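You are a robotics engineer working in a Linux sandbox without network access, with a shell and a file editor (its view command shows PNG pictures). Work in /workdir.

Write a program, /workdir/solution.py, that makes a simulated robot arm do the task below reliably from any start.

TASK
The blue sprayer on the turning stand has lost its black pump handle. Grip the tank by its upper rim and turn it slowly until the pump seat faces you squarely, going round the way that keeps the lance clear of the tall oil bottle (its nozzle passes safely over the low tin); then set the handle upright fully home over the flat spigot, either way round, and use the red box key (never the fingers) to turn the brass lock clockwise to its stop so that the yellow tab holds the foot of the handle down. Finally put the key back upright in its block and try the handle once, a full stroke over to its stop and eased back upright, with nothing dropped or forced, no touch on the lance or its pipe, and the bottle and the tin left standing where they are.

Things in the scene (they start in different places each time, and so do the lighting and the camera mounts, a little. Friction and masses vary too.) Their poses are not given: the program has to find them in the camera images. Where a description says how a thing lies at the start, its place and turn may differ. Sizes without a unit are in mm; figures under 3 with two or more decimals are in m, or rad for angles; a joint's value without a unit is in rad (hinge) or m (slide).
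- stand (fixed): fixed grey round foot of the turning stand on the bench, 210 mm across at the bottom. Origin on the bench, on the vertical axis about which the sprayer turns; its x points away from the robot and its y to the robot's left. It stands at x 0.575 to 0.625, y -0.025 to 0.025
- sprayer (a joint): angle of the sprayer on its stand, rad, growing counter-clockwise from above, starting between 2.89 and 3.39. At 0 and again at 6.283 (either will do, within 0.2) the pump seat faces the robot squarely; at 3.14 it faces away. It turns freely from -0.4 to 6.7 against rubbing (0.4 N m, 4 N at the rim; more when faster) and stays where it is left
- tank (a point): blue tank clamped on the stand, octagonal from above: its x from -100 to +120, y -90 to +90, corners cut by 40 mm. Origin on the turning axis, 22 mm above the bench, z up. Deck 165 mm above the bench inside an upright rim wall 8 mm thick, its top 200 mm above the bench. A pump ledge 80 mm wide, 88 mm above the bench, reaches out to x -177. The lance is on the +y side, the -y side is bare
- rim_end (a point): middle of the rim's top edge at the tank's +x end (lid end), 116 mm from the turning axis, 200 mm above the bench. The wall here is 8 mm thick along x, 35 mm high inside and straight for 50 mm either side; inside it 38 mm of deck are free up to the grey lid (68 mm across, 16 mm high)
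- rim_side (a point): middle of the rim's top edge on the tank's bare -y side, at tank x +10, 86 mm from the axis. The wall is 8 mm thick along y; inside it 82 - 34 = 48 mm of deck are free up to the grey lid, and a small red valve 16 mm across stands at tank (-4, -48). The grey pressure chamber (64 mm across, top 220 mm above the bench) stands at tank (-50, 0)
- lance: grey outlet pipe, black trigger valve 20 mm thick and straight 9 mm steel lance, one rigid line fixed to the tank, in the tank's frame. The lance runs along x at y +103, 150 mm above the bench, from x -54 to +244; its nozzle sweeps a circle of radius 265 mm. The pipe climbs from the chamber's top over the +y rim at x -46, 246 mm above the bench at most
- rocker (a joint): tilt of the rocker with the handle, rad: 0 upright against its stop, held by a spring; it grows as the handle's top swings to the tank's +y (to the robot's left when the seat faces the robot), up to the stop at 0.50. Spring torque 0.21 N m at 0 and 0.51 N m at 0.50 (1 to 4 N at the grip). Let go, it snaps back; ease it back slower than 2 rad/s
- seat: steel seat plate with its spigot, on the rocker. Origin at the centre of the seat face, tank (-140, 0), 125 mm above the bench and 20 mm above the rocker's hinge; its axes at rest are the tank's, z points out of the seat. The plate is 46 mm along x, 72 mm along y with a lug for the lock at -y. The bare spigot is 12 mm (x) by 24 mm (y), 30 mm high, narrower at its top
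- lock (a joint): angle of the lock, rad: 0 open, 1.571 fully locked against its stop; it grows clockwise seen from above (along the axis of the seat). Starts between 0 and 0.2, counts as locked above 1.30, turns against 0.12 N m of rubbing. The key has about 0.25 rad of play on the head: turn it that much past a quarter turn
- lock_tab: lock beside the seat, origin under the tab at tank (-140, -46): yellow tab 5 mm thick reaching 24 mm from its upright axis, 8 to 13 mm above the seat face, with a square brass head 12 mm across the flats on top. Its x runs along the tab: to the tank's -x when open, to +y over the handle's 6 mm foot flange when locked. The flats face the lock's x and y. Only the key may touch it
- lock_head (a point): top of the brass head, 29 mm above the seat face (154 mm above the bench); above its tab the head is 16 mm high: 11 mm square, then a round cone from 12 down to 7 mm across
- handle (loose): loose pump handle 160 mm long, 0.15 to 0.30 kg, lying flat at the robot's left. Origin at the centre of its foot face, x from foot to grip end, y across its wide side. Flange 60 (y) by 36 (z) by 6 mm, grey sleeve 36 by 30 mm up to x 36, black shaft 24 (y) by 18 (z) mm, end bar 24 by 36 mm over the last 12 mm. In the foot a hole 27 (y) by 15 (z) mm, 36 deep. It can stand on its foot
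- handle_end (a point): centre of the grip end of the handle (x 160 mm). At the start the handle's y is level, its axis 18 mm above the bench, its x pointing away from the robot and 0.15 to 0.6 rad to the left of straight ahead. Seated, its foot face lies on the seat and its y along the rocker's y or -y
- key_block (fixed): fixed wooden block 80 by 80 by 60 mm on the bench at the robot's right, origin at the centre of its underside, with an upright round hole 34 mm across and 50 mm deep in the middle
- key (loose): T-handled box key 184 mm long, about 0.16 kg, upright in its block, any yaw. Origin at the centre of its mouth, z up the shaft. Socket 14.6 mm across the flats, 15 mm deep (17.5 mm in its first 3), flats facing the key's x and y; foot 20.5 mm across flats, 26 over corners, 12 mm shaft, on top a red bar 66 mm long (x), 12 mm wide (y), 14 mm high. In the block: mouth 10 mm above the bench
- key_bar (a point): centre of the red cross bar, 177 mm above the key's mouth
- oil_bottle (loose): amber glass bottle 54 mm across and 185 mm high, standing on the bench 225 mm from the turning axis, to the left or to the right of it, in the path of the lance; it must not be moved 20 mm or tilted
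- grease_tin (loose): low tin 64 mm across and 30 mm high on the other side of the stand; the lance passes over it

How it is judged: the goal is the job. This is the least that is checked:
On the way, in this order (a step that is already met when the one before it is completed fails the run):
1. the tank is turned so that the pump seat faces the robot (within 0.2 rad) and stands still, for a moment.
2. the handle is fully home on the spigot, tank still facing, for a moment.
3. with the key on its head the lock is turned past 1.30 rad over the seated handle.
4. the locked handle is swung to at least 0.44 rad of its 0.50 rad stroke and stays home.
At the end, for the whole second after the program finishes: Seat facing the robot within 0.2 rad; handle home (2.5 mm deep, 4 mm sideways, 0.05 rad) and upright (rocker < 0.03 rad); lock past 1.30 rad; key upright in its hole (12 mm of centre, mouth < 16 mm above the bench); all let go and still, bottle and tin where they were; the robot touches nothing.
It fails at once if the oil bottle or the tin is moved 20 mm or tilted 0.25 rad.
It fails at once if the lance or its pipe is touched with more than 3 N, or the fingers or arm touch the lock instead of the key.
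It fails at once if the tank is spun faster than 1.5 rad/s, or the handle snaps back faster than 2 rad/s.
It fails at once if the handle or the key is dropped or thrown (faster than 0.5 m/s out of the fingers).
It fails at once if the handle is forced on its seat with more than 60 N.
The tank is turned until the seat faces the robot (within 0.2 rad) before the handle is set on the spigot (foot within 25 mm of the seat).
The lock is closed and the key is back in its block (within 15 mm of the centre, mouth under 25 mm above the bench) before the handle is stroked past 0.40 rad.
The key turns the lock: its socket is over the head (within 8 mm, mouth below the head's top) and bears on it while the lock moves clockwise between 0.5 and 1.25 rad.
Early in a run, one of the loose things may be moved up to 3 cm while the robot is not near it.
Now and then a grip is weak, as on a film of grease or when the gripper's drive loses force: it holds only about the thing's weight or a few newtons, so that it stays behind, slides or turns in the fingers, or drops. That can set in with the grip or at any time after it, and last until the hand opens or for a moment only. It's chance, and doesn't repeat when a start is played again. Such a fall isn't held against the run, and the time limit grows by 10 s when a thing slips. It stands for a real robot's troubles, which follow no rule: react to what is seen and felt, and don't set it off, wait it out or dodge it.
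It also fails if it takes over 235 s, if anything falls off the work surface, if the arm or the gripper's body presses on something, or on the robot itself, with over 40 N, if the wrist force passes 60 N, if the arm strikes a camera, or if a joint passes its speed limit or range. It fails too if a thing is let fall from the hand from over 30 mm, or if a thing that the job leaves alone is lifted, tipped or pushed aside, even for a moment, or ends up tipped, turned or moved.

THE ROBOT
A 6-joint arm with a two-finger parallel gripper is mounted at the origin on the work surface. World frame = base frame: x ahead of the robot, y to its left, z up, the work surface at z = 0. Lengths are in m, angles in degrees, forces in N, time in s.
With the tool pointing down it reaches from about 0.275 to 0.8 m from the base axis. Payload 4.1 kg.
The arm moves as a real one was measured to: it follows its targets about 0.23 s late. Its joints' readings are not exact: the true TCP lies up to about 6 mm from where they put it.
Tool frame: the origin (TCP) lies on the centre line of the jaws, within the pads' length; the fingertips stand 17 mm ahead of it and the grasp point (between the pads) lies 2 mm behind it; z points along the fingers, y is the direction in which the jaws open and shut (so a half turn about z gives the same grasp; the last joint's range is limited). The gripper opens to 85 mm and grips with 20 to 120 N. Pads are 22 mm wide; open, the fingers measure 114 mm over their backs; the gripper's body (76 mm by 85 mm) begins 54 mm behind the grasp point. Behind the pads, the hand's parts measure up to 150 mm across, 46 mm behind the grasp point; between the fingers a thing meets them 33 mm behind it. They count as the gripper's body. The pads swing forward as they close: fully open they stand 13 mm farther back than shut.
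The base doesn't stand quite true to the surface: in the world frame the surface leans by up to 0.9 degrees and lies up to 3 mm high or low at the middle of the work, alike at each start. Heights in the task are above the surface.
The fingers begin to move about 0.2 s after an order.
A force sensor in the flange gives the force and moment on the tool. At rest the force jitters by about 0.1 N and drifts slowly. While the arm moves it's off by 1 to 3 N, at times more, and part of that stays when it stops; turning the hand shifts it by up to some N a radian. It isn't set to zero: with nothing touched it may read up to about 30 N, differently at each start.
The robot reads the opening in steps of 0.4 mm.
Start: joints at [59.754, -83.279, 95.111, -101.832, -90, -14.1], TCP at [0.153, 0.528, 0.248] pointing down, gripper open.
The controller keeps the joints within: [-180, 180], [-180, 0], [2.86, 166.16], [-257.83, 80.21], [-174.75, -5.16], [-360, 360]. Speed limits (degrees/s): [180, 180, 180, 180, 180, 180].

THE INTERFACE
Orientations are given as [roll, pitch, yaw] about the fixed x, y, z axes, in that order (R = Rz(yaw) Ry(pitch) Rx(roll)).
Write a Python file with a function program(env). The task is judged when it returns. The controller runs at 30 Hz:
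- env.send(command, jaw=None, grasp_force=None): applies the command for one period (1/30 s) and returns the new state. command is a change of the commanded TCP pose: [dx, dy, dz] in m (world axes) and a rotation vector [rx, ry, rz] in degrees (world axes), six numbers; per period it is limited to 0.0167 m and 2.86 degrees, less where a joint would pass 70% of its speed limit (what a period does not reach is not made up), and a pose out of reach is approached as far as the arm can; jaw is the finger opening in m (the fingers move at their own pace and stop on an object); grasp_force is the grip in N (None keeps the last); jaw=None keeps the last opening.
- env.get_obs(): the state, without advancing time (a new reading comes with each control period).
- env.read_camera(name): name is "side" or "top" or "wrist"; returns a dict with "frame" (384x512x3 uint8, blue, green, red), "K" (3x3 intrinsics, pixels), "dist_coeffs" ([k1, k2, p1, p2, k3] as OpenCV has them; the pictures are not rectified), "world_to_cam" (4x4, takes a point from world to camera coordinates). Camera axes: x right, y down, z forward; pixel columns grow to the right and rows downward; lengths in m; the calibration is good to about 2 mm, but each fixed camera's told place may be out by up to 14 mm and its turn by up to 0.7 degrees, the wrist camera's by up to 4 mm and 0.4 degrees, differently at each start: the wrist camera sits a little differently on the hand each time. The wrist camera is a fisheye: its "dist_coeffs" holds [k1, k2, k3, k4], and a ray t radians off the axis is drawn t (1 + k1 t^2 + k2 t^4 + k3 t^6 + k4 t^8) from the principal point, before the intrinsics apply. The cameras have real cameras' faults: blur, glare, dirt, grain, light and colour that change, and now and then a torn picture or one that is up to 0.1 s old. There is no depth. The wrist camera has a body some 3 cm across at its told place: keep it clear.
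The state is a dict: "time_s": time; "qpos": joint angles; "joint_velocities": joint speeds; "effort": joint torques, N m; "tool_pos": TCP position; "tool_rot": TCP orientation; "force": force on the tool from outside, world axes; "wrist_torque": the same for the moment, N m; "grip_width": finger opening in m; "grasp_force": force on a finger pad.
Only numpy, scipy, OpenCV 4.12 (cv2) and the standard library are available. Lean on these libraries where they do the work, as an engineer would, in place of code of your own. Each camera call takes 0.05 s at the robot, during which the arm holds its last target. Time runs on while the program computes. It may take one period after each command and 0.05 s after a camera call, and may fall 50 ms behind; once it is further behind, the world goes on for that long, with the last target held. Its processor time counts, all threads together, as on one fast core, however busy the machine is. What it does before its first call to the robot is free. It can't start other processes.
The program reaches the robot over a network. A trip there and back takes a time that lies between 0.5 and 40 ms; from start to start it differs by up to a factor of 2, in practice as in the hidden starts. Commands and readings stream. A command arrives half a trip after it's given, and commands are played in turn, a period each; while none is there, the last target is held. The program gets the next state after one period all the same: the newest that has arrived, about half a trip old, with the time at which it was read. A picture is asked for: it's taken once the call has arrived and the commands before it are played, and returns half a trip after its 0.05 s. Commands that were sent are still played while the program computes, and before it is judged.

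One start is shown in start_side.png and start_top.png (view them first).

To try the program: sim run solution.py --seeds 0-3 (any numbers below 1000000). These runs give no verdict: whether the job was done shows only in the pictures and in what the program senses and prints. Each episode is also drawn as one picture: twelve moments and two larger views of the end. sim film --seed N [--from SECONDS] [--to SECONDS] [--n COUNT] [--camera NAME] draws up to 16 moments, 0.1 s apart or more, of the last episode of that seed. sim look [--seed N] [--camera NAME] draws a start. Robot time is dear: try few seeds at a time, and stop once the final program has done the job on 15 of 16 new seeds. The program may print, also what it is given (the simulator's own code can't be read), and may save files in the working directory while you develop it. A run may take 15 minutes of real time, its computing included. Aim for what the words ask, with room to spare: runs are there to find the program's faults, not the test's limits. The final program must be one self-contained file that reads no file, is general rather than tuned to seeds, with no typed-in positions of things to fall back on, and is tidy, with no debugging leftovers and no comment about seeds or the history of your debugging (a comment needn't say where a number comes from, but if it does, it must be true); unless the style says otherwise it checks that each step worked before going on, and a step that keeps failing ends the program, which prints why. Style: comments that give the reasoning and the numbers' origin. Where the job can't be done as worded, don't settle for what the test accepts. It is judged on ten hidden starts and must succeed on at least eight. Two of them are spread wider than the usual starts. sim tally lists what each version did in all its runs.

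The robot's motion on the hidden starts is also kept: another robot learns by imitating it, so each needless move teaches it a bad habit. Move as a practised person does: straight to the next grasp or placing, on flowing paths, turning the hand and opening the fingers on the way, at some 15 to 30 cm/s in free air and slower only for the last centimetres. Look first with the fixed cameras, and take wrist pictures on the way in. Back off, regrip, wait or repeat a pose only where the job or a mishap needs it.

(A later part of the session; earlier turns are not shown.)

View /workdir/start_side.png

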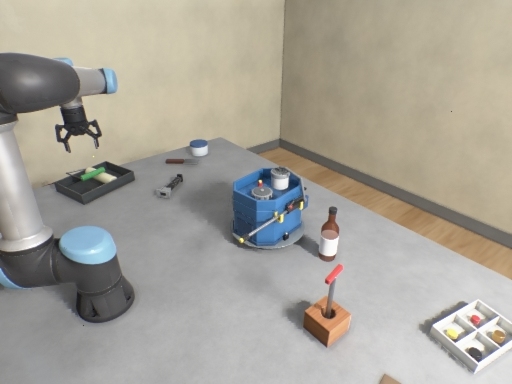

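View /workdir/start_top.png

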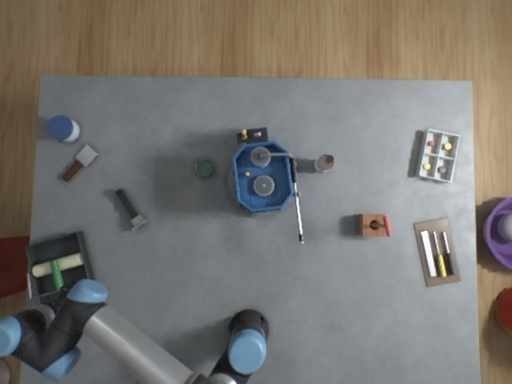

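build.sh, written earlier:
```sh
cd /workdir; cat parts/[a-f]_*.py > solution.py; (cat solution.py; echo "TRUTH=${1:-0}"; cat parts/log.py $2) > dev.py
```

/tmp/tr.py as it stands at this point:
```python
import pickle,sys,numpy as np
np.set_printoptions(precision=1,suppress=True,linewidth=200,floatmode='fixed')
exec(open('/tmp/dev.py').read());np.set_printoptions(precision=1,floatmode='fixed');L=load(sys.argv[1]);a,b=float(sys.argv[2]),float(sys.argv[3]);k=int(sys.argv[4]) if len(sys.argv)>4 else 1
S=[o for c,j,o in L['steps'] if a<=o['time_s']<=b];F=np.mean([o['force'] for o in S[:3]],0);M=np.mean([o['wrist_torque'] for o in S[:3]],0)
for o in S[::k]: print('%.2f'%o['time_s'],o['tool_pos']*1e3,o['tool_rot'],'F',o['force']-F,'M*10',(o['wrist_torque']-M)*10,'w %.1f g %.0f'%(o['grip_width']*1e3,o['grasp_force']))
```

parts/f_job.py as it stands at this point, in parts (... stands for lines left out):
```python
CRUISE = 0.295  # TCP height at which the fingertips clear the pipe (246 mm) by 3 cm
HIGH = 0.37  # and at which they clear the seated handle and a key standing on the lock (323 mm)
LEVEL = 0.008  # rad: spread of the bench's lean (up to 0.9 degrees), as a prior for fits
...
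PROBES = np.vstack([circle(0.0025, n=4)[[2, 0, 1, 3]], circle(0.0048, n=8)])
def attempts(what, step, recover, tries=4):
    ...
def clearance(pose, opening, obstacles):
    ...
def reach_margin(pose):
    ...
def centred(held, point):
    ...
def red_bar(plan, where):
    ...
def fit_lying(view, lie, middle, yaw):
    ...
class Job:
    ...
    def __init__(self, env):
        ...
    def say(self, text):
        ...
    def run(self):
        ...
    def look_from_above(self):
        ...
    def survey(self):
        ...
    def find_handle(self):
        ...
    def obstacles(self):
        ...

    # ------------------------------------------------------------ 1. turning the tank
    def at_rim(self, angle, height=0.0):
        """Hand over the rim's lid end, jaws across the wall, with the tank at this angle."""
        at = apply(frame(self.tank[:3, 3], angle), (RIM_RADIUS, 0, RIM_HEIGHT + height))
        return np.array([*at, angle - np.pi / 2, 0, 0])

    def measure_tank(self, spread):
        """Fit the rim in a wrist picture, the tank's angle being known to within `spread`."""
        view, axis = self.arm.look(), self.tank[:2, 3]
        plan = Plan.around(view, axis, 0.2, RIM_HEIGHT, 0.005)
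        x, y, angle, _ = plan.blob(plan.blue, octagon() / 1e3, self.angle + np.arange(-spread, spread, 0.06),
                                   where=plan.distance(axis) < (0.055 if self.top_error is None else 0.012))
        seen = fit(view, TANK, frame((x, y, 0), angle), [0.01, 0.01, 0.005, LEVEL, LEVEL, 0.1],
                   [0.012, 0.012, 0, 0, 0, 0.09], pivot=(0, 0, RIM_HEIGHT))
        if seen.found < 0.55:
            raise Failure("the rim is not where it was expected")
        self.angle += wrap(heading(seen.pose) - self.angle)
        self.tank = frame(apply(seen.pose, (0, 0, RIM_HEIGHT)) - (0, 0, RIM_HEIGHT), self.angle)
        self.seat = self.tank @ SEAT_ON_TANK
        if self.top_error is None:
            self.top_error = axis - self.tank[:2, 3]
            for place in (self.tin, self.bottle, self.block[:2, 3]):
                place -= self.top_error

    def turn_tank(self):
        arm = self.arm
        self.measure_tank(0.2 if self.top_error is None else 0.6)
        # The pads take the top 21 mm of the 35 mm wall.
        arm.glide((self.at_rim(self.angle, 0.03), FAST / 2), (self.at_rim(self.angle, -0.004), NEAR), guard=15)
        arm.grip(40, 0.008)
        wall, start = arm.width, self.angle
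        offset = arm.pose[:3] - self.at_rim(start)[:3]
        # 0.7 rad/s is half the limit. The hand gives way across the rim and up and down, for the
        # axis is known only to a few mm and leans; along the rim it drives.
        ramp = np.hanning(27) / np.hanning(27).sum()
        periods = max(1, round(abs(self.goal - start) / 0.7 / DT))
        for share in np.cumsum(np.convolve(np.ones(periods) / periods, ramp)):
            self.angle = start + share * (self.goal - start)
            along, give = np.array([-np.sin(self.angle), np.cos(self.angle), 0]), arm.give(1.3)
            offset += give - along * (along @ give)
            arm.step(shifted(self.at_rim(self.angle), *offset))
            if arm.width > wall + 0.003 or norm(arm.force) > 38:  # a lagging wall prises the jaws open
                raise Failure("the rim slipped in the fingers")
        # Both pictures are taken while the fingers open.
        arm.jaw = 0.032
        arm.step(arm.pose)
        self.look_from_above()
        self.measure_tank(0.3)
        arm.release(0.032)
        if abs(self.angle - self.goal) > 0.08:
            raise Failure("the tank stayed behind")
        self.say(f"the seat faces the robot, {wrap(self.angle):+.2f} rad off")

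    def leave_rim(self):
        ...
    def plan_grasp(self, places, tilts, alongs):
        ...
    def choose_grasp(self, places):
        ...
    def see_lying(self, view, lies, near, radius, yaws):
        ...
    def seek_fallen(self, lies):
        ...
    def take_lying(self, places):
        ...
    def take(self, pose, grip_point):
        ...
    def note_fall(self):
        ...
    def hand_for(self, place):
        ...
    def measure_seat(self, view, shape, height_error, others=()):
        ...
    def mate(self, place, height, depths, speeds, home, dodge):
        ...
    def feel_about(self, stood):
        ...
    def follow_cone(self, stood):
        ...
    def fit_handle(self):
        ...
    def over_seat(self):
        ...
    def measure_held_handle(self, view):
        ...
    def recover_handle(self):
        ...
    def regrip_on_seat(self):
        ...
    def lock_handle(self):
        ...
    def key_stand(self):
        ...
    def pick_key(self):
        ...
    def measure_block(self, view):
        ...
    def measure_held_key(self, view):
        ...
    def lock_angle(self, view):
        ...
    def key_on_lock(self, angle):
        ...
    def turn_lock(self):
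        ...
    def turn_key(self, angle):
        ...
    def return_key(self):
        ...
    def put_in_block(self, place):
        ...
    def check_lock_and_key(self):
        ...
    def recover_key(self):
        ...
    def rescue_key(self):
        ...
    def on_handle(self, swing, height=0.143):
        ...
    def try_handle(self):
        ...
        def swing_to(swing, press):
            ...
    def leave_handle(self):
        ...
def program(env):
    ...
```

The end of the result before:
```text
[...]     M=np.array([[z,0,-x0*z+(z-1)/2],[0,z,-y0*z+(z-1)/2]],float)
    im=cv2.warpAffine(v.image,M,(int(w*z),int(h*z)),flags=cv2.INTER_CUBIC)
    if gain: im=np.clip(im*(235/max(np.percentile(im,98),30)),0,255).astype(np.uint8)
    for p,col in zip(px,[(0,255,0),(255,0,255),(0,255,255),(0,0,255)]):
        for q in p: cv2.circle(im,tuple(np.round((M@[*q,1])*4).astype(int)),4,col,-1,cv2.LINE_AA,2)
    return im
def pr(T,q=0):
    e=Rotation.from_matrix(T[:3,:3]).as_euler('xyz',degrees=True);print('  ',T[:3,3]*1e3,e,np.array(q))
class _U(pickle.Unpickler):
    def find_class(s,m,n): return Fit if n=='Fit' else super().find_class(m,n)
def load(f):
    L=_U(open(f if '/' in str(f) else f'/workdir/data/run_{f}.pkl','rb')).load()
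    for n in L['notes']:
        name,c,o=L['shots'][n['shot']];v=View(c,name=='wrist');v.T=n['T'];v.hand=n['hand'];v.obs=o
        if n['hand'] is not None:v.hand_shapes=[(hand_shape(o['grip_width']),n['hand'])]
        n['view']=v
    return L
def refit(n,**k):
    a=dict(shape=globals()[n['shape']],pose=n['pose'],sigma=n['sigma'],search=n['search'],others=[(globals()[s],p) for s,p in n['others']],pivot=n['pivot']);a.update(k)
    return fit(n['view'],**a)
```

```bash
cd /workdir && ls -t data/run_* | head -30; cat > /tmp/t5.py <<'E'
exec(open('/tmp/dev.py').read())
import os
fs=sorted(glob.glob('/workdir/data/run_*.pkl'),key=os.path.getmtime)[-14:]
for f in fs:
    L=load(f); N=L['notes']
    T=[n for n in N if n['shape']=='TANK']; S=[n for n in N if n['shape'] in('SEAT','UNLOCKED','SEATED')]
    if not T: continue
    ref=None
    if S:
        s=np.median([n['out'][0][:3,3] for n in S],0); y=np.median([heading(n['out'][0]) for n in S])
        ref=apply(frame(s,y),(0.14,0,0.075)); 
    print(f[-13:-4],'ref',None if ref is None else (ref*1e3,round(y,3)))
    prev=None
    for i,n in enumerate(T[:2]):
        v=n['view']; axis=n['pose'][:2,3]; ang=heading(n['pose'])
        plan=Plan.around(v,axis,.19,.2,.0035)
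        x,yy,a,_=plan.blob(plan.blue,octagon()/1e3,ang+np.arange(-.2,.21,.04),.009,plan.distance(axis)<.03,True)
        if i==0:
            r=fit(v,TANK,frame((x,yy,0),a),[.003,.003,.003,LEVEL,LEVEL,.03],[.004,.004,0,0,0,.03],pivot=(0,0,.2)); prev=apply(r.pose,(0,0,.2))
        else:
            r=fit(v,TANK,frame(prev-(0,0,.2),a),[.003,.003,.001,LEVEL,LEVEL,.03],[.004,.004,0,0,0,.03],pivot=(0,0,.2))
        o=apply(n['out'][0],(0,0,.2)); b=ref if ref is not None else 0*o
        print('   old',(o-b)*1e3,'%.3f'%heading(n['out'][0]),' blob',(np.array([x,yy])-b[:2])*1e3,'%.3f'%wrap(a),' new',(apply(r.pose,(0,0,.2))-b)*1e3,'%.3f %.2f'%(heading(r.pose),r.found))
E
python3 /tmp/t5.py
```

```text
data/run_218801451.pkl
data/run_218784177.pkl
data/run_218682471.pkl
data/run_218656445.pkl
data/run_218654375.pkl
data/run_218642618.pkl
data/run_218641435.pkl
data/run_218593884.pkl
data/run_218518541.pkl
data/run_218496471.pkl
data/run_218491186.pkl
data/run_218489265.pkl
data/run_217893029.pkl
data/run_217890501.pkl
data/run_217851903.pkl
data/run_217851184.pkl
data/run_217696267.pkl
data/run_217691065.pkl
data/run_217326324.pkl
data/run_217262406.pkl
data/run_217047879.pkl
data/run_217006464.pkl
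data/run_216722595.pkl
data/run_216663470.pkl
data/run_215924494.pkl
data/run_215593908.pkl
data/run_215592367.pkl
217890501 ref (array([565.  ,  47.05, 202.54]), np.float64(-0.009))
   old [-1.48 -0.85  1.2 ] -3.097  blob [ 1.5  -1.05] -3.062  new [-1.45 -0.79  1.04] -3.096 0.87
   old [-3.38 -2.   -1.01] -0.019  blob [-2.48  1.65] -0.060  new [-1.33 -1.57  0.85] -0.012 0.75
217893029 ref (array([563.96, -17.53, 201.15]), np.float64(-0.021))
   old [-1.35  0.2   2.14] 2.908  blob [ 1.04 -0.97] 2.862  new [-1.32  0.18  2.17] 2.907 0.94
   old [-1.14 -1.34  1.27] -0.022  blob [-2.35  2.7 ] -0.060  new [-1.11 -1.28  1.47] -0.023 0.74
218489265 ref (array([618.3 , -67.22, 202.84]), np.float64(-0.002))
   old [-0.61 -2.32  1.33] 2.941  blob [0.7  0.22] 2.902  new [-0.57 -2.32  1.15] 2.940 0.96
   old [-0.62 -4.15  0.52] -0.008  blob [-1.61  0.18] -0.000  new [-0.74 -4.09  0.71] -0.007 0.81
218491186 ref (array([587.44,  18.21, 201.59]), np.float64(0.003))
   old [-0.15 -1.86  4.31] 2.939  blob [ 4.06 -1.21] 2.942  new [ 6.32 -3.02 -2.39] 2.937 0.91
   old [-8.55  0.49 -0.2 ] 0.007  blob [-2.65  0.64] -0.060  new [ 0.44 -0.4  -2.06] -0.004 0.63
218496471 ref (array([549.52, -46.01, 202.9 ]), np.float64(0.023))
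   old [ 1.27 -0.42 -1.5 ] -2.918  blob [-0.52 -3.49] -2.922  new [ 1.21 -0.47 -1.47] -2.918 0.93
   old [-5.53  3.59 -4.29] 0.016  blob [-1.23 -1.42] -0.020  new [-1.36 -3.56  0.36] 0.018 0.82
218518541 ref (array([564.25,  48.25, 202.68]), np.float64(-0.001))
   old [-0.73 -2.03  1.01] -3.097  blob [ 2.25 -2.25] -3.062  new [-0.69 -2.04  0.87] -3.098 0.89
   old [-2.65 -3.21 -1.13] -0.017  blob [-1.73  0.47] -0.060  new [-0.64 -2.77  0.67] -0.011 0.74
218593884 ref None
   old [584.71  83.13 204.67] 3.091  blob [585.  82.] 3.102  new [584.74  82.95 204.73] 3.092 0.92
   old [578.57  81.17 200.33] -0.025  blob [582.21  85.63] 0.000  new [583.72  81.33 203.84] -0.012 0.71
218641435 ref (array([532.75,  62.39, 202.96]), np.float64(-0.008))
   old [-0.46 -2.38  2.49] 3.035  blob [3.75 0.11] 3.062  new [ 6.25 -2.7  -3.57] 3.034 0.86
   old [-2.38 -2.65 -0.38] -0.024  blob [-1.46  0.12] -0.060  new [-2.43 -3.15 -3.88] -0.020 0.62
218642618 ref (array([576.05,  42.74, 202.17]), np.float64(-0.002))
   old [-1.3  -1.64  3.5 ] 3.014  blob [ 1.45 -2.74] 3.002  new [-1.33 -1.66  3.33] 3.015 0.93
   old [-3.86 -3.99  0.  ] -0.015  blob [-3.8   0.86] -0.060  new [-1.63 -3.41  2.57] -0.007 0.74
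218654375 ref None
   old [581.21  41.68 200.09] 2.910  blob [577.   42.5] 2.862  new [581.13  41.56 200.06] 2.906 0.80
218656445 ref (array([561.73,  12.28, 202.37]), np.float64(-0.017))
   old [-1.09 -0.65 -2.13] -2.995  blob [ 1.27 -0.78] -3.022  new [-0.43 -0.84  3.38] -2.995 0.96
   old [-3.88 -0.97  0.41] -0.016  blob [-2.09  1.85] -0.060  new [-1.18 -0.54  2.71] -0.012 0.70
218682471 ref (array([544.65,  10.54, 202.65]), np.float64(0.002))
   old [ 0.53 -0.02  3.02] -3.002  blob [2.35 0.46] -2.982  new [0.57 0.02 2.75] -3.001 0.94
   old [-6.19 -2.55 -2.06] -0.005  blob [-1.97 -1.02] -0.000  new [ 0.05 -2.03  2.35] 0.004 0.79
218784177 ref (array([596.72,  20.48, 202.43]), np.float64(-0.021))
   old [-0.61 -1.21  1.88] 2.974  blob [1.28 1.02] 2.962  new [-0.6  -1.19  1.76] 2.973 0.97
   old [-0.41 -3.05  0.82] -0.011  blob [-1.61  1.29] -0.000  new [-0.4  -3.03  1.08] -0.012 0.73
218801451 ref (array([546.12, -57.62, 201.92]), np.float64(0.007))
   old [ 0.05 -1.77  2.16] 2.981  blob [ 2.38 -2.38] 2.982  new [ 0.09 -1.79  1.93] 2.981 0.93
   old [-0.74 -2.68  0.63] 0.007  blob [-0.95  0.73] 0.000  new [-0.82 -2.54  1.24] 0.007 0.71
```

```bash
cd /workdir && cat > /tmp/t6.py <<'E'
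exec(open('/tmp/dev.py').read())
ims=[]
for id in (218491186,218641435):
    L=load(id);n=[n for n in L['notes'] if n['shape']=='TANK'][0];v=n['view']
    axis=n['pose'][:2,3]; ang=heading(n['pose'])
    plan=Plan.around(v,axis,.19,.2,.0035)
    x,yy,a,_=plan.blob(plan.blue,octagon()/1e3,ang+np.arange(-.2,.21,.04),.009,plan.distance(axis)<.03,True)
    r=fit(v,TANK,frame((x,yy,0),a),[.003,.003,.003,LEVEL,LEVEL,.03],[.004,.004,0,0,0,.03],pivot=(0,0,.2))
    print(r[1:],n['out'][1:])
    ims+=[draw(v,[(TANK,n['out'][0])],(300,230),2.6,None),draw(v,[(TANK,r.pose)],(300,230),2.6,None)]
sheet(ims,2,'/tmp/s.png')
E
python3 /tmp/t6.py
```

View /tmp/s.png

```text
(np.float64(0.9096385542168675), np.float64(0.41059252810496166)) (np.float64(0.9649122807017544), np.float64(0.44837147450586506))
(np.float64(0.8625), np.float64(0.40538715650327506)) (np.float64(0.9698795180722891), np.float64(0.42742236914584436))
```

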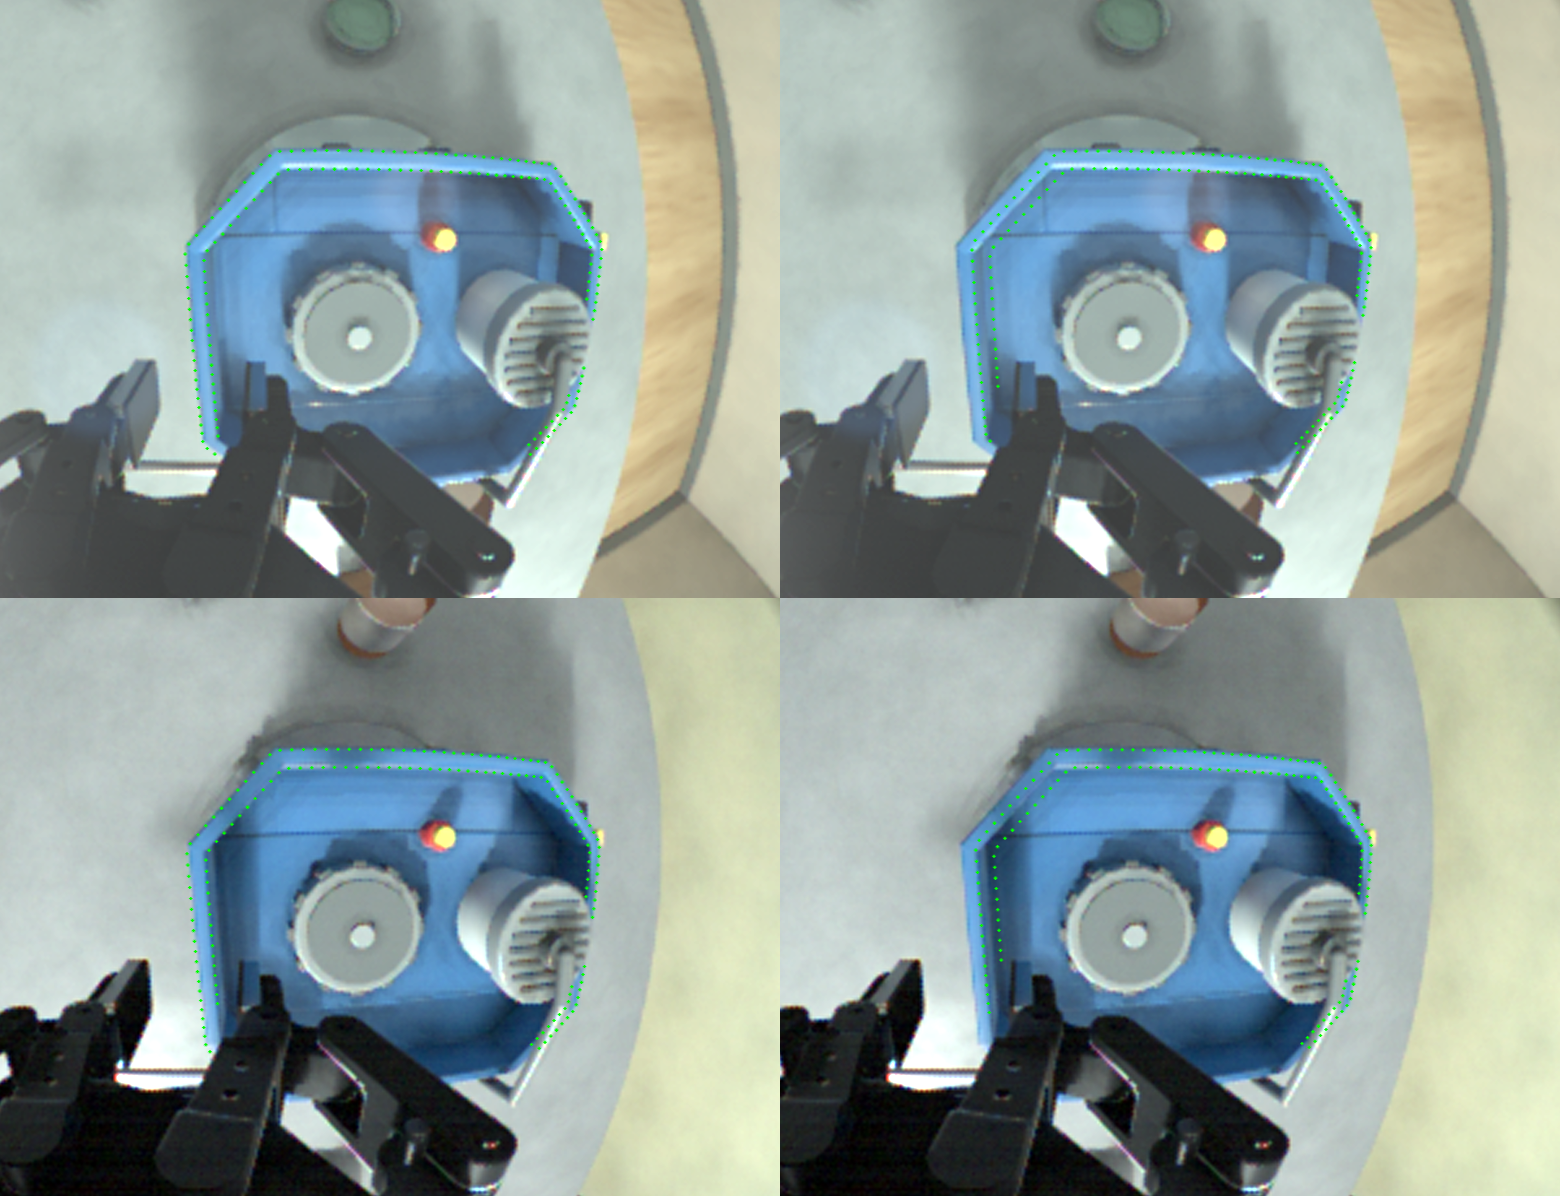

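```bash
cd /workdir && cat > /tmp/t5.py <<'E'
exec(open('/tmp/dev.py').read())
import os
fs=sorted(glob.glob('/workdir/data/run_*.pkl'),key=os.path.getmtime)[-18:]
for f in fs:
    L=load(f); N=L['notes']
    T=[n for n in N if n['shape']=='TANK']; S=[n for n in N if n['shape'] in('SEAT','UNLOCKED','SEATED')]
    if not T: continue
    ref=None
    if S:
        s=np.median([n['out'][0][:3,3] for n in S],0); y=np.median([heading(n['out'][0]) for n in S])
        ref=apply(frame(s,y),(0.14,0,0.075)); 
    n=T[0];v=n['view']; axis=n['pose'][:2,3]; ang=heading(n['pose'])
    plan=Plan.around(v,axis,.19,.2,.0035)
    x,yy,a,_=plan.blob(plan.blue,octagon()/1e3,ang+np.arange(-.2,.21,.04),.009,plan.distance(axis)<.03,True)
    b=ref if ref is not None else np.array([x,yy,.2])
    print(f[-13:-4],ref is None)
    t=time.time()
    for d in (-.005,0,.005):
        r=fit(v,TANK,frame((x,yy,0),a)@frame((d,0,0)),[.005,.005,.004,LEVEL,LEVEL,.05],[.004,.005,0,0,0,.04],pivot=(0,0,.2))
        print('   ',(apply(r.pose,(0,0,.2))-b)*1e3,'%.3f %.2f %.3f'%(heading(r.pose),r.found,r.evidence),end='')
    print(' %.2f'%(time.time()-t))
E
python3 /tmp/t5.py
```

```text
217691065 False
    [-2.09  5.69  7.54] -2.917 0.92 0.400    [-2.22  5.69  7.51] -2.917 0.93 0.401    [-2.19  5.68  7.54] -2.918 0.93 0.400 0.09
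217696267 False
    [-1.5  -0.01  2.15] 2.908 0.95 0.406    [-1.52  0.    2.14] 2.908 0.94 0.407    [-1.55  0.02  2.1 ] 2.907 0.95 0.407 0.10
217851184 True
    [1.7  3.04 1.47] -2.917 0.94 0.400    [1.76 3.01 1.59] -2.917 0.93 0.399    [1.64 2.98 1.52] -2.918 0.93 0.400 0.07
217851903 True
    [-4.19 -0.69  5.73] 2.938 0.97 0.448    [ 2.29 -1.8  -0.8 ] 2.938 0.90 0.410    [-4.23 -0.64  5.63] 2.939 0.96 0.449 0.07
217890501 False
    [-1.45 -0.72  1.2 ] -3.097 0.85 0.447    [-1.45 -0.87  1.21] -3.098 0.89 0.447    [-1.48 -0.82  1.17] -3.097 0.88 0.448 0.09
217893029 False
    [-1.31  0.19  2.23] 2.907 0.95 0.406    [-1.33  0.22  2.19] 2.907 0.95 0.407    [-1.35  0.22  2.19] 2.907 0.95 0.406 0.10
218489265 False
    [-0.56 -2.33  1.31] 2.940 0.96 0.474    [-0.56 -2.33  1.4 ] 2.941 0.97 0.474    [-0.59 -2.32  1.34] 2.941 0.96 0.476 0.09
218491186 False
    [-0.15 -1.89  4.19] 2.939 0.97 0.448    [ 6.36 -3.   -2.46] 2.938 0.89 0.410    [-0.18 -1.85  3.99] 2.939 0.97 0.449 0.09
218496471 False
    [ 1.26 -0.48 -1.27] -2.918 0.92 0.400    [ 1.22 -0.47 -1.38] -2.918 0.92 0.400    [ 1.18 -0.46 -1.37] -2.917 0.93 0.400 0.09
218518541 False
    [-0.7  -1.91  0.97] -3.097 0.86 0.447    [-0.71 -2.06  1.03] -3.098 0.87 0.448    [-0.74 -2.01  1.01] -3.097 0.89 0.448 0.10
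218593884 True
    [-0.25  1.09  4.56] 3.090 0.88 0.443    [-0.29  1.06  4.55] 3.091 0.88 0.443    [-0.32  1.06  4.48] 3.090 0.90 0.442 0.09
218641435 False
    [ 6.28 -2.74 -3.46] 3.033 0.89 0.406    [ 6.23 -2.74 -3.45] 3.034 0.89 0.405    [-0.45 -2.39  2.55] 3.035 0.97 0.426 0.09
218642618 False
    [-1.3  -1.68  3.45] 3.014 0.93 0.438    [-1.35 -1.66  3.51] 3.016 0.94 0.440    [-1.36 -1.67  3.44] 3.014 0.94 0.440 0.09
218654375 True
    [ 4.36 -0.93 -0.03] 2.908 0.81 0.424    [ 4.28 -0.89  0.  ] 2.908 0.81 0.423    [-3.37  0.52  6.25] 2.911 0.96 0.464 0.09
218656445 False
    [ 6.3   0.52 -2.96] -2.995 0.88 0.420    [-1.08 -0.71 -1.86] -2.995 0.82 0.427    [-0.45 -0.87  3.55] -2.995 0.96 0.458 0.09
218682471 False
    [ 0.55 -0.01  3.01] -3.002 0.94 0.365    [ 0.51 -0.02  2.93] -3.001 0.96 0.366    [ 0.48 -0.01  2.9 ] -3.001 0.93 0.365 0.10
218784177 False
    [-0.6  -1.2   1.85] 2.974 0.97 0.490    [-0.59 -1.2   1.84] 2.974 0.97 0.491    [-0.64 -1.21  1.91] 2.973 0.97 0.490 0.09
218801451 False
    [ 0.06 -1.8   2.12] 2.981 0.93 0.421    [ 0.04 -1.81  2.05] 2.981 0.93 0.422    [ 0.01 -1.81  2.11] 2.981 0.93 0.422 0.09
```

```bash
cd /workdir && cat > /tmp/e1.py <<'E'
exec(open('/tmp/ed.py').read())
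s=open('/workdir/parts/f_job.py').read()
a=s.index('    def measure_tank'); b=s.index('    def turn_tank')
sub('f_job.py',s[a:b],'''    def measure_tank(self, spread):
        """Fit the rim in a wrist picture, the tank's angle being known to within `spread`."""
        view, axis, first = self.arm.look(), self.tank[:2, 3], self.top_error is None
        plan = Plan.around(view, axis, 0.2, RIM_HEIGHT, 0.004)
        x, y, angle, _ = plan.blob(plan.blue, octagon() / 1e3, self.angle + np.arange(-spread, spread, 0.05), 0.009,
                                   plan.distance(axis) < (0.055 if first else 0.01), hollow=True)
        if first:
            # A fit can take the near wall's inner edge for its outer one, by setting the tank
            # farther off and lower. Of several starts the true one has the most evidence.
            starts = [frame((x, y, 0), angle) @ frame((dx, 0, dz)) for dx in (-0.004, 0.004) for dz in (0, 0.005)]
            sigma = [0.005, 0.005, 0.004, LEVEL, LEVEL, 0.05]
        else:  # the axis stays where it is
            starts, sigma = [frame(self.tank[:3, 3], angle)], [0.003, 0.003, 0.001, LEVEL, LEVEL, 0.05]
        seen = max((fit(view, TANK, start, sigma, [0.004, 0.004, 0, 0, 0, 0.06], pivot=(0, 0, RIM_HEIGHT))
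                    for start in starts), key=lambda f: f.evidence)
        if seen.found < 0.5:
            raise Failure("the rim is not where it was expected")
        self.angle += wrap(heading(seen.pose) - self.angle)
        self.tank = frame(apply(seen.pose, (0, 0, RIM_HEIGHT)) - (0, 0, RIM_HEIGHT), self.angle)
        self.seat = self.tank @ SEAT_ON_TANK
        if first:
            self.top_error = axis - self.tank[:2, 3]
            for place in (self.tin, self.bottle, self.block[:2, 3]):
                place -= self.top_error

''')
E
python3 /tmp/e1.py; sh build.sh; sed -i 's/for d in (-.005,0,.005):/for d,dz in itertools.product((-.004,.004),(0,.005)):/; s/frame((d,0,0))/frame((d,0,dz))/; s/\[.004,.005,0,0,0,.04\]/[.004,.004,0,0,0,.06]/; s/.19,.2,.0035/.2,.2,.004/; s/.21,.04/.21,.05/' /tmp/t5.py; python3 /tmp/t5.py; cat /tmp/tr.py; python3 /tmp/tr.py 218654375 3 6 2
```

```text
217691065 False
    [-4.06  5.32  9.98] -2.910 0.90 0.404    [-4.09  5.18 10.44] -2.911 0.92 0.403    [-2.16  5.68  7.54] -2.917 0.94 0.400    [-4.18  5.17 10.47] -2.911 0.91 0.403 0.12
217696267 False
    [-1.5  -0.01  2.13] 2.908 0.95 0.407    [-1.48 -0.02  2.27] 2.908 0.94 0.406    [-1.52  0.01  2.15] 2.908 0.94 0.407    [-1.5  -0.02  2.27] 2.908 0.94 0.407 0.09
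217851184 True
    [0.64 2.51 1.67] -2.918 0.95 0.400    [-1.24  2.03  4.41] -2.911 0.93 0.403    [-1.26  2.1   4.1 ] -2.910 0.90 0.404    [-1.32  2.    4.45] -2.912 0.91 0.403 0.08
217851903 True
    [ 4.81  1.16 -0.65] 2.937 0.91 0.412    [-1.68  2.31  5.96] 2.939 0.96 0.447    [-1.75  2.34  5.72] 2.939 0.97 0.449    [-1.73  2.32  5.88] 2.939 0.97 0.450 0.08
217890501 False
    [-1.46 -0.87  1.15] -3.097 0.91 0.448    [-1.45 -0.93  1.42] -3.098 0.90 0.448    [-1.47 -0.82  1.21] -3.098 0.88 0.448    [-1.47 -0.85  1.37] -3.098 0.90 0.448 0.09
217893029 False
    [-1.32  0.2   2.17] 2.908 0.95 0.407    [-1.29  0.19  2.25] 2.908 0.94 0.406    [-1.32  0.22  2.17] 2.908 0.94 0.407    [-1.33  0.22  2.29] 2.908 0.94 0.408 0.08
218489265 False
    [-0.53 -2.32  1.38] 2.941 0.97 0.475    [-0.56 -2.36  1.64] 2.941 0.97 0.475    [-0.55 -2.34  1.33] 2.941 0.96 0.476    [-0.64 -2.35  1.64] 2.941 0.95 0.476 0.07
218491186 False
    [ 6.38 -3.04 -2.22] 2.938 0.90 0.412    [-0.14 -1.88  4.34] 2.938 0.97 0.448    [-0.18 -1.86  4.13] 2.939 0.97 0.449    [-0.17 -1.87  4.27] 2.939 0.97 0.450 0.14
218496471 False
    [-0.7  -0.86  1.19] -2.910 0.90 0.404    [-0.75 -0.96  1.51] -2.912 0.93 0.404    [ 1.08 -0.49 -1.21] -2.918 0.94 0.400    [-0.82 -0.93  1.49] -2.911 0.94 0.404 0.13
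218518541 False
    [-0.71 -2.06  1.02] -3.097 0.88 0.448    [-0.69 -2.14  1.28] -3.098 0.90 0.448    [-0.71 -1.97  1.05] -3.098 0.88 0.448    [-0.72 -2.12  1.31] -3.098 0.90 0.448 0.08
218593884 True
    [-1.17  0.18  4.15] 3.092 0.88 0.444    [-1.34 -0.01  5.18] 3.092 0.88 0.442    [-1.31  0.06  4.62] 3.090 0.86 0.443    [-1.48 -0.08  5.27] 3.091 0.88 0.441 0.09
218641435 False
    [ 6.24 -2.73 -3.45] 3.033 0.86 0.406    [-0.46 -2.42  2.84] 3.035 0.98 0.423    [-0.49 -2.39  2.56] 3.035 0.97 0.426    [-0.57 -2.46  3.  ] 3.035 0.98 0.424 0.13
218642618 False
    [-1.29 -1.67  3.47] 3.015 0.93 0.440    [-1.34 -1.75  3.75] 3.015 0.94 0.440    [-1.36 -1.67  3.47] 3.014 0.93 0.440    [-1.35 -1.72  3.79] 3.014 0.95 0.440 0.14
218654375 True
    [ 7.15 -1.35  0.05] 2.909 0.80 0.423    [-0.35 -0.    6.48] 2.912 0.97 0.464    [-0.35  0.05  5.92] 2.911 0.95 0.465    [-0.4  -0.    6.47] 2.911 0.97 0.464 0.14
218656445 False
    [ 6.3   0.52 -2.95] -2.994 0.89 0.420    [-0.4  -0.86  3.68] -2.994 0.97 0.458    [-0.43 -0.86  3.58] -2.995 0.95 0.458    [-0.42 -0.86  3.68] -2.994 0.97 0.458 0.14
218682471 False
    [ 0.55 -0.02  2.95] -3.002 0.94 0.365    [ 0.56 -0.04  3.25] -3.002 0.95 0.364    [ 0.53 -0.03  2.98] -3.002 0.96 0.365    [ 0.47 -0.06  3.27] -3.002 0.96 0.363 0.12
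218784177 False
    [-0.6  -1.22  1.92] 2.973 0.98 0.490    [-0.6  -1.23  2.09] 2.973 0.97 0.490    [-0.63 -1.21  1.87] 2.973 0.97 0.490    [-0.62 -1.22  2.07] 2.974 0.97 0.491 0.08
218801451 False
    [ 0.18 -1.8   1.88] 2.981 0.91 0.421    [-0.06 -1.83  2.41] 2.981 0.95 0.421    [ 0.07 -1.81  1.98] 2.981 0.93 0.421    [-0.1  -1.84  2.47] 2.980 0.94 0.421 0.09
import pickle,sys,numpy as np
np.set_printoptions(precision=1,suppress=True,linewidth=200,floatmode='fixed')
exec(open('/tmp/dev.py').read());np.set_printoptions(precision=1,floatmode='fixed');L=load(sys.argv[1]);a,b=float(sys.argv[2]),float(sys.argv[3]);k=int(sys.argv[4]) if len(sys.argv)>4 else 1
S=[o for c,j,o in L['steps'] if a<=o['time_s']<=b];F=np.mean([o['force'] for o in S[:3]],0);M=np.mean([o['wrist_torque'] for o in S[:3]],0)
for o in S[::k]: print('%.2f'%o['time_s'],o['tool_pos']*1e3,o['tool_rot'],'F',o['force']-F,'M*10',(o['wrist_torque']-M)*10,'w %.1f g %.0f'%(o['grip_width']*1e3,o['grasp_force']))
3.02 [445.3  69.6 270.0] [180.0   0.0  76.2] F [ 0.1  0.1 -0.1] M*10 [-0.0 -0.1 -0.0] w 32.0 g 0
3.08 [445.4  69.5 269.9] [180.0   0.0  76.2] F [ 0.0 -0.1  0.1] M*10 [-0.0  0.1  0.0] w 32.0 g 0
3.15 [445.7  69.6 269.4] [180.0   0.0  76.3] F [-0.2  0.1  0.1] M*10 [-0.0  0.1 -0.1] w 32.0 g 0
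3.22 [446.6  69.5 268.1] [180.0   0.0  76.3] F [-0.5 -0.7  0.2] M*10 [ 0.1  0.2 -0.1] w 32.0 g 0
3.28 [448.2  69.4 265.3] [180.0   0.0  76.3] F [-0.1 -0.4  0.1] M*10 [-0.0  0.4  0.1] w 32.0 g 0
3.35 [450.7  69.3 261.0] [180.0   0.0  76.4] F [-0.7 -0.1  0.4] M*10 [0.0 0.4 0.0] w 32.0 g 0
3.42 [454.1  69.0 255.2] [180.0   0.0  76.4] F [0.5 0.1 0.3] M*10 [-0.0  0.1  0.0] w 32.0 g 0
3.48 [457.8  68.8 248.5] [180.0   0.0  76.5] F [0.5 0.0 0.8] M*10 [-0.0 -0.2 -0.0] w 32.0 g 0
3.55 [461.3  68.6 241.4] [180.0   0.0  76.6] F [-0.4 -0.5  1.0] M*10 [ 0.0 -0.3 -0.1] w 32.0 g 0
3.62 [464.2  68.4 234.7] [-180.0    0.0   76.7] F [ 0.7 -1.1  0.3] M*10 [ 0.2 -0.4 -0.1] w 32.0 g 0
3.68 [466.2  68.3 228.5] [-180.0    0.0   76.7] F [-0.2  0.4  0.4] M*10 [-0.0 -0.3 -0.1] w 32.0 g 0
3.75 [467.4  68.3 222.9] [-180.0    0.0   76.7] F [ 0.4  0.2 -0.4] M*10 [-0.0 -0.2 -0.0] w 32.0 g 0
3.82 [468.0  68.2 217.8] [-180.0    0.0   76.7] F [ 0.6 -0.1 -0.7] M*10 [-0.0 -0.2  0.0] w 32.0 g 0
3.88 [468.3  68.2 213.0] [-180.0    0.0   76.8] F [ 0.5  0.5 -0.2] M*10 [ 0.0 -0.1 -0.1] w 32.0 g 0
3.95 [468.4  68.2 208.5] [-180.0    0.0   76.8] F [0.2 0.5 0.3] M*10 [ 0.0 -0.1 -0.1] w 32.0 g 0
4.02 [468.3  68.2 204.5] [-180.0    0.0   76.8] F [ 0.5  0.0 -0.0] M*10 [ 0.0 -0.1  0.0] w 32.0 g 0
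4.08 [468.3  68.2 201.2] [-180.0    0.0   76.8] F [ 0.1 -0.9 -0.2] M*10 [-0.0 -0.1  0.0] w 32.0 g 0
4.15 [468.4  68.2 198.9] [-180.0    0.0   76.8] F [-0.1 -0.7 -0.3] M*10 [ 0.1 -0.1  0.1] w 32.0 g 0
4.22 [468.3  68.2 197.4] [-180.0    0.0   76.8] F [ 0.0 -0.3  0.0] M*10 [ 0.0 -0.0 -0.1] w 32.0 g 0
4.28 [468.3  68.2 196.6] [-180.0    0.0   76.8] F [ 0.1 -0.2 -0.4] M*10 [-0.1  0.0  0.0] w 32.0 g 0
4.35 [468.3  68.2 196.3] [-180.0    0.0   76.8] F [ 0.3 -0.4 -0.2] M*10 [ 0.0 -0.0 -0.1] w 32.0 g 0
4.42 [468.3  68.2 196.1] [-180.0    0.0   76.8] F [ 0.3 -0.4  0.1] M*10 [-0.1 -0.0 -0.1] w 32.0 g 0
4.48 [468.3  68.2 196.1] [-180.0    0.0   76.8] F [ 0.3 -0.2  0.1] M*10 [ 0.1  0.1 -0.1] w 32.0 g 0
4.55 [468.3  68.3 196.1] [-180.0    0.0   76.8] F [-21.6   3.7  21.6] M*10 [11.8 61.2 -0.2] w 23.7 g 13
```

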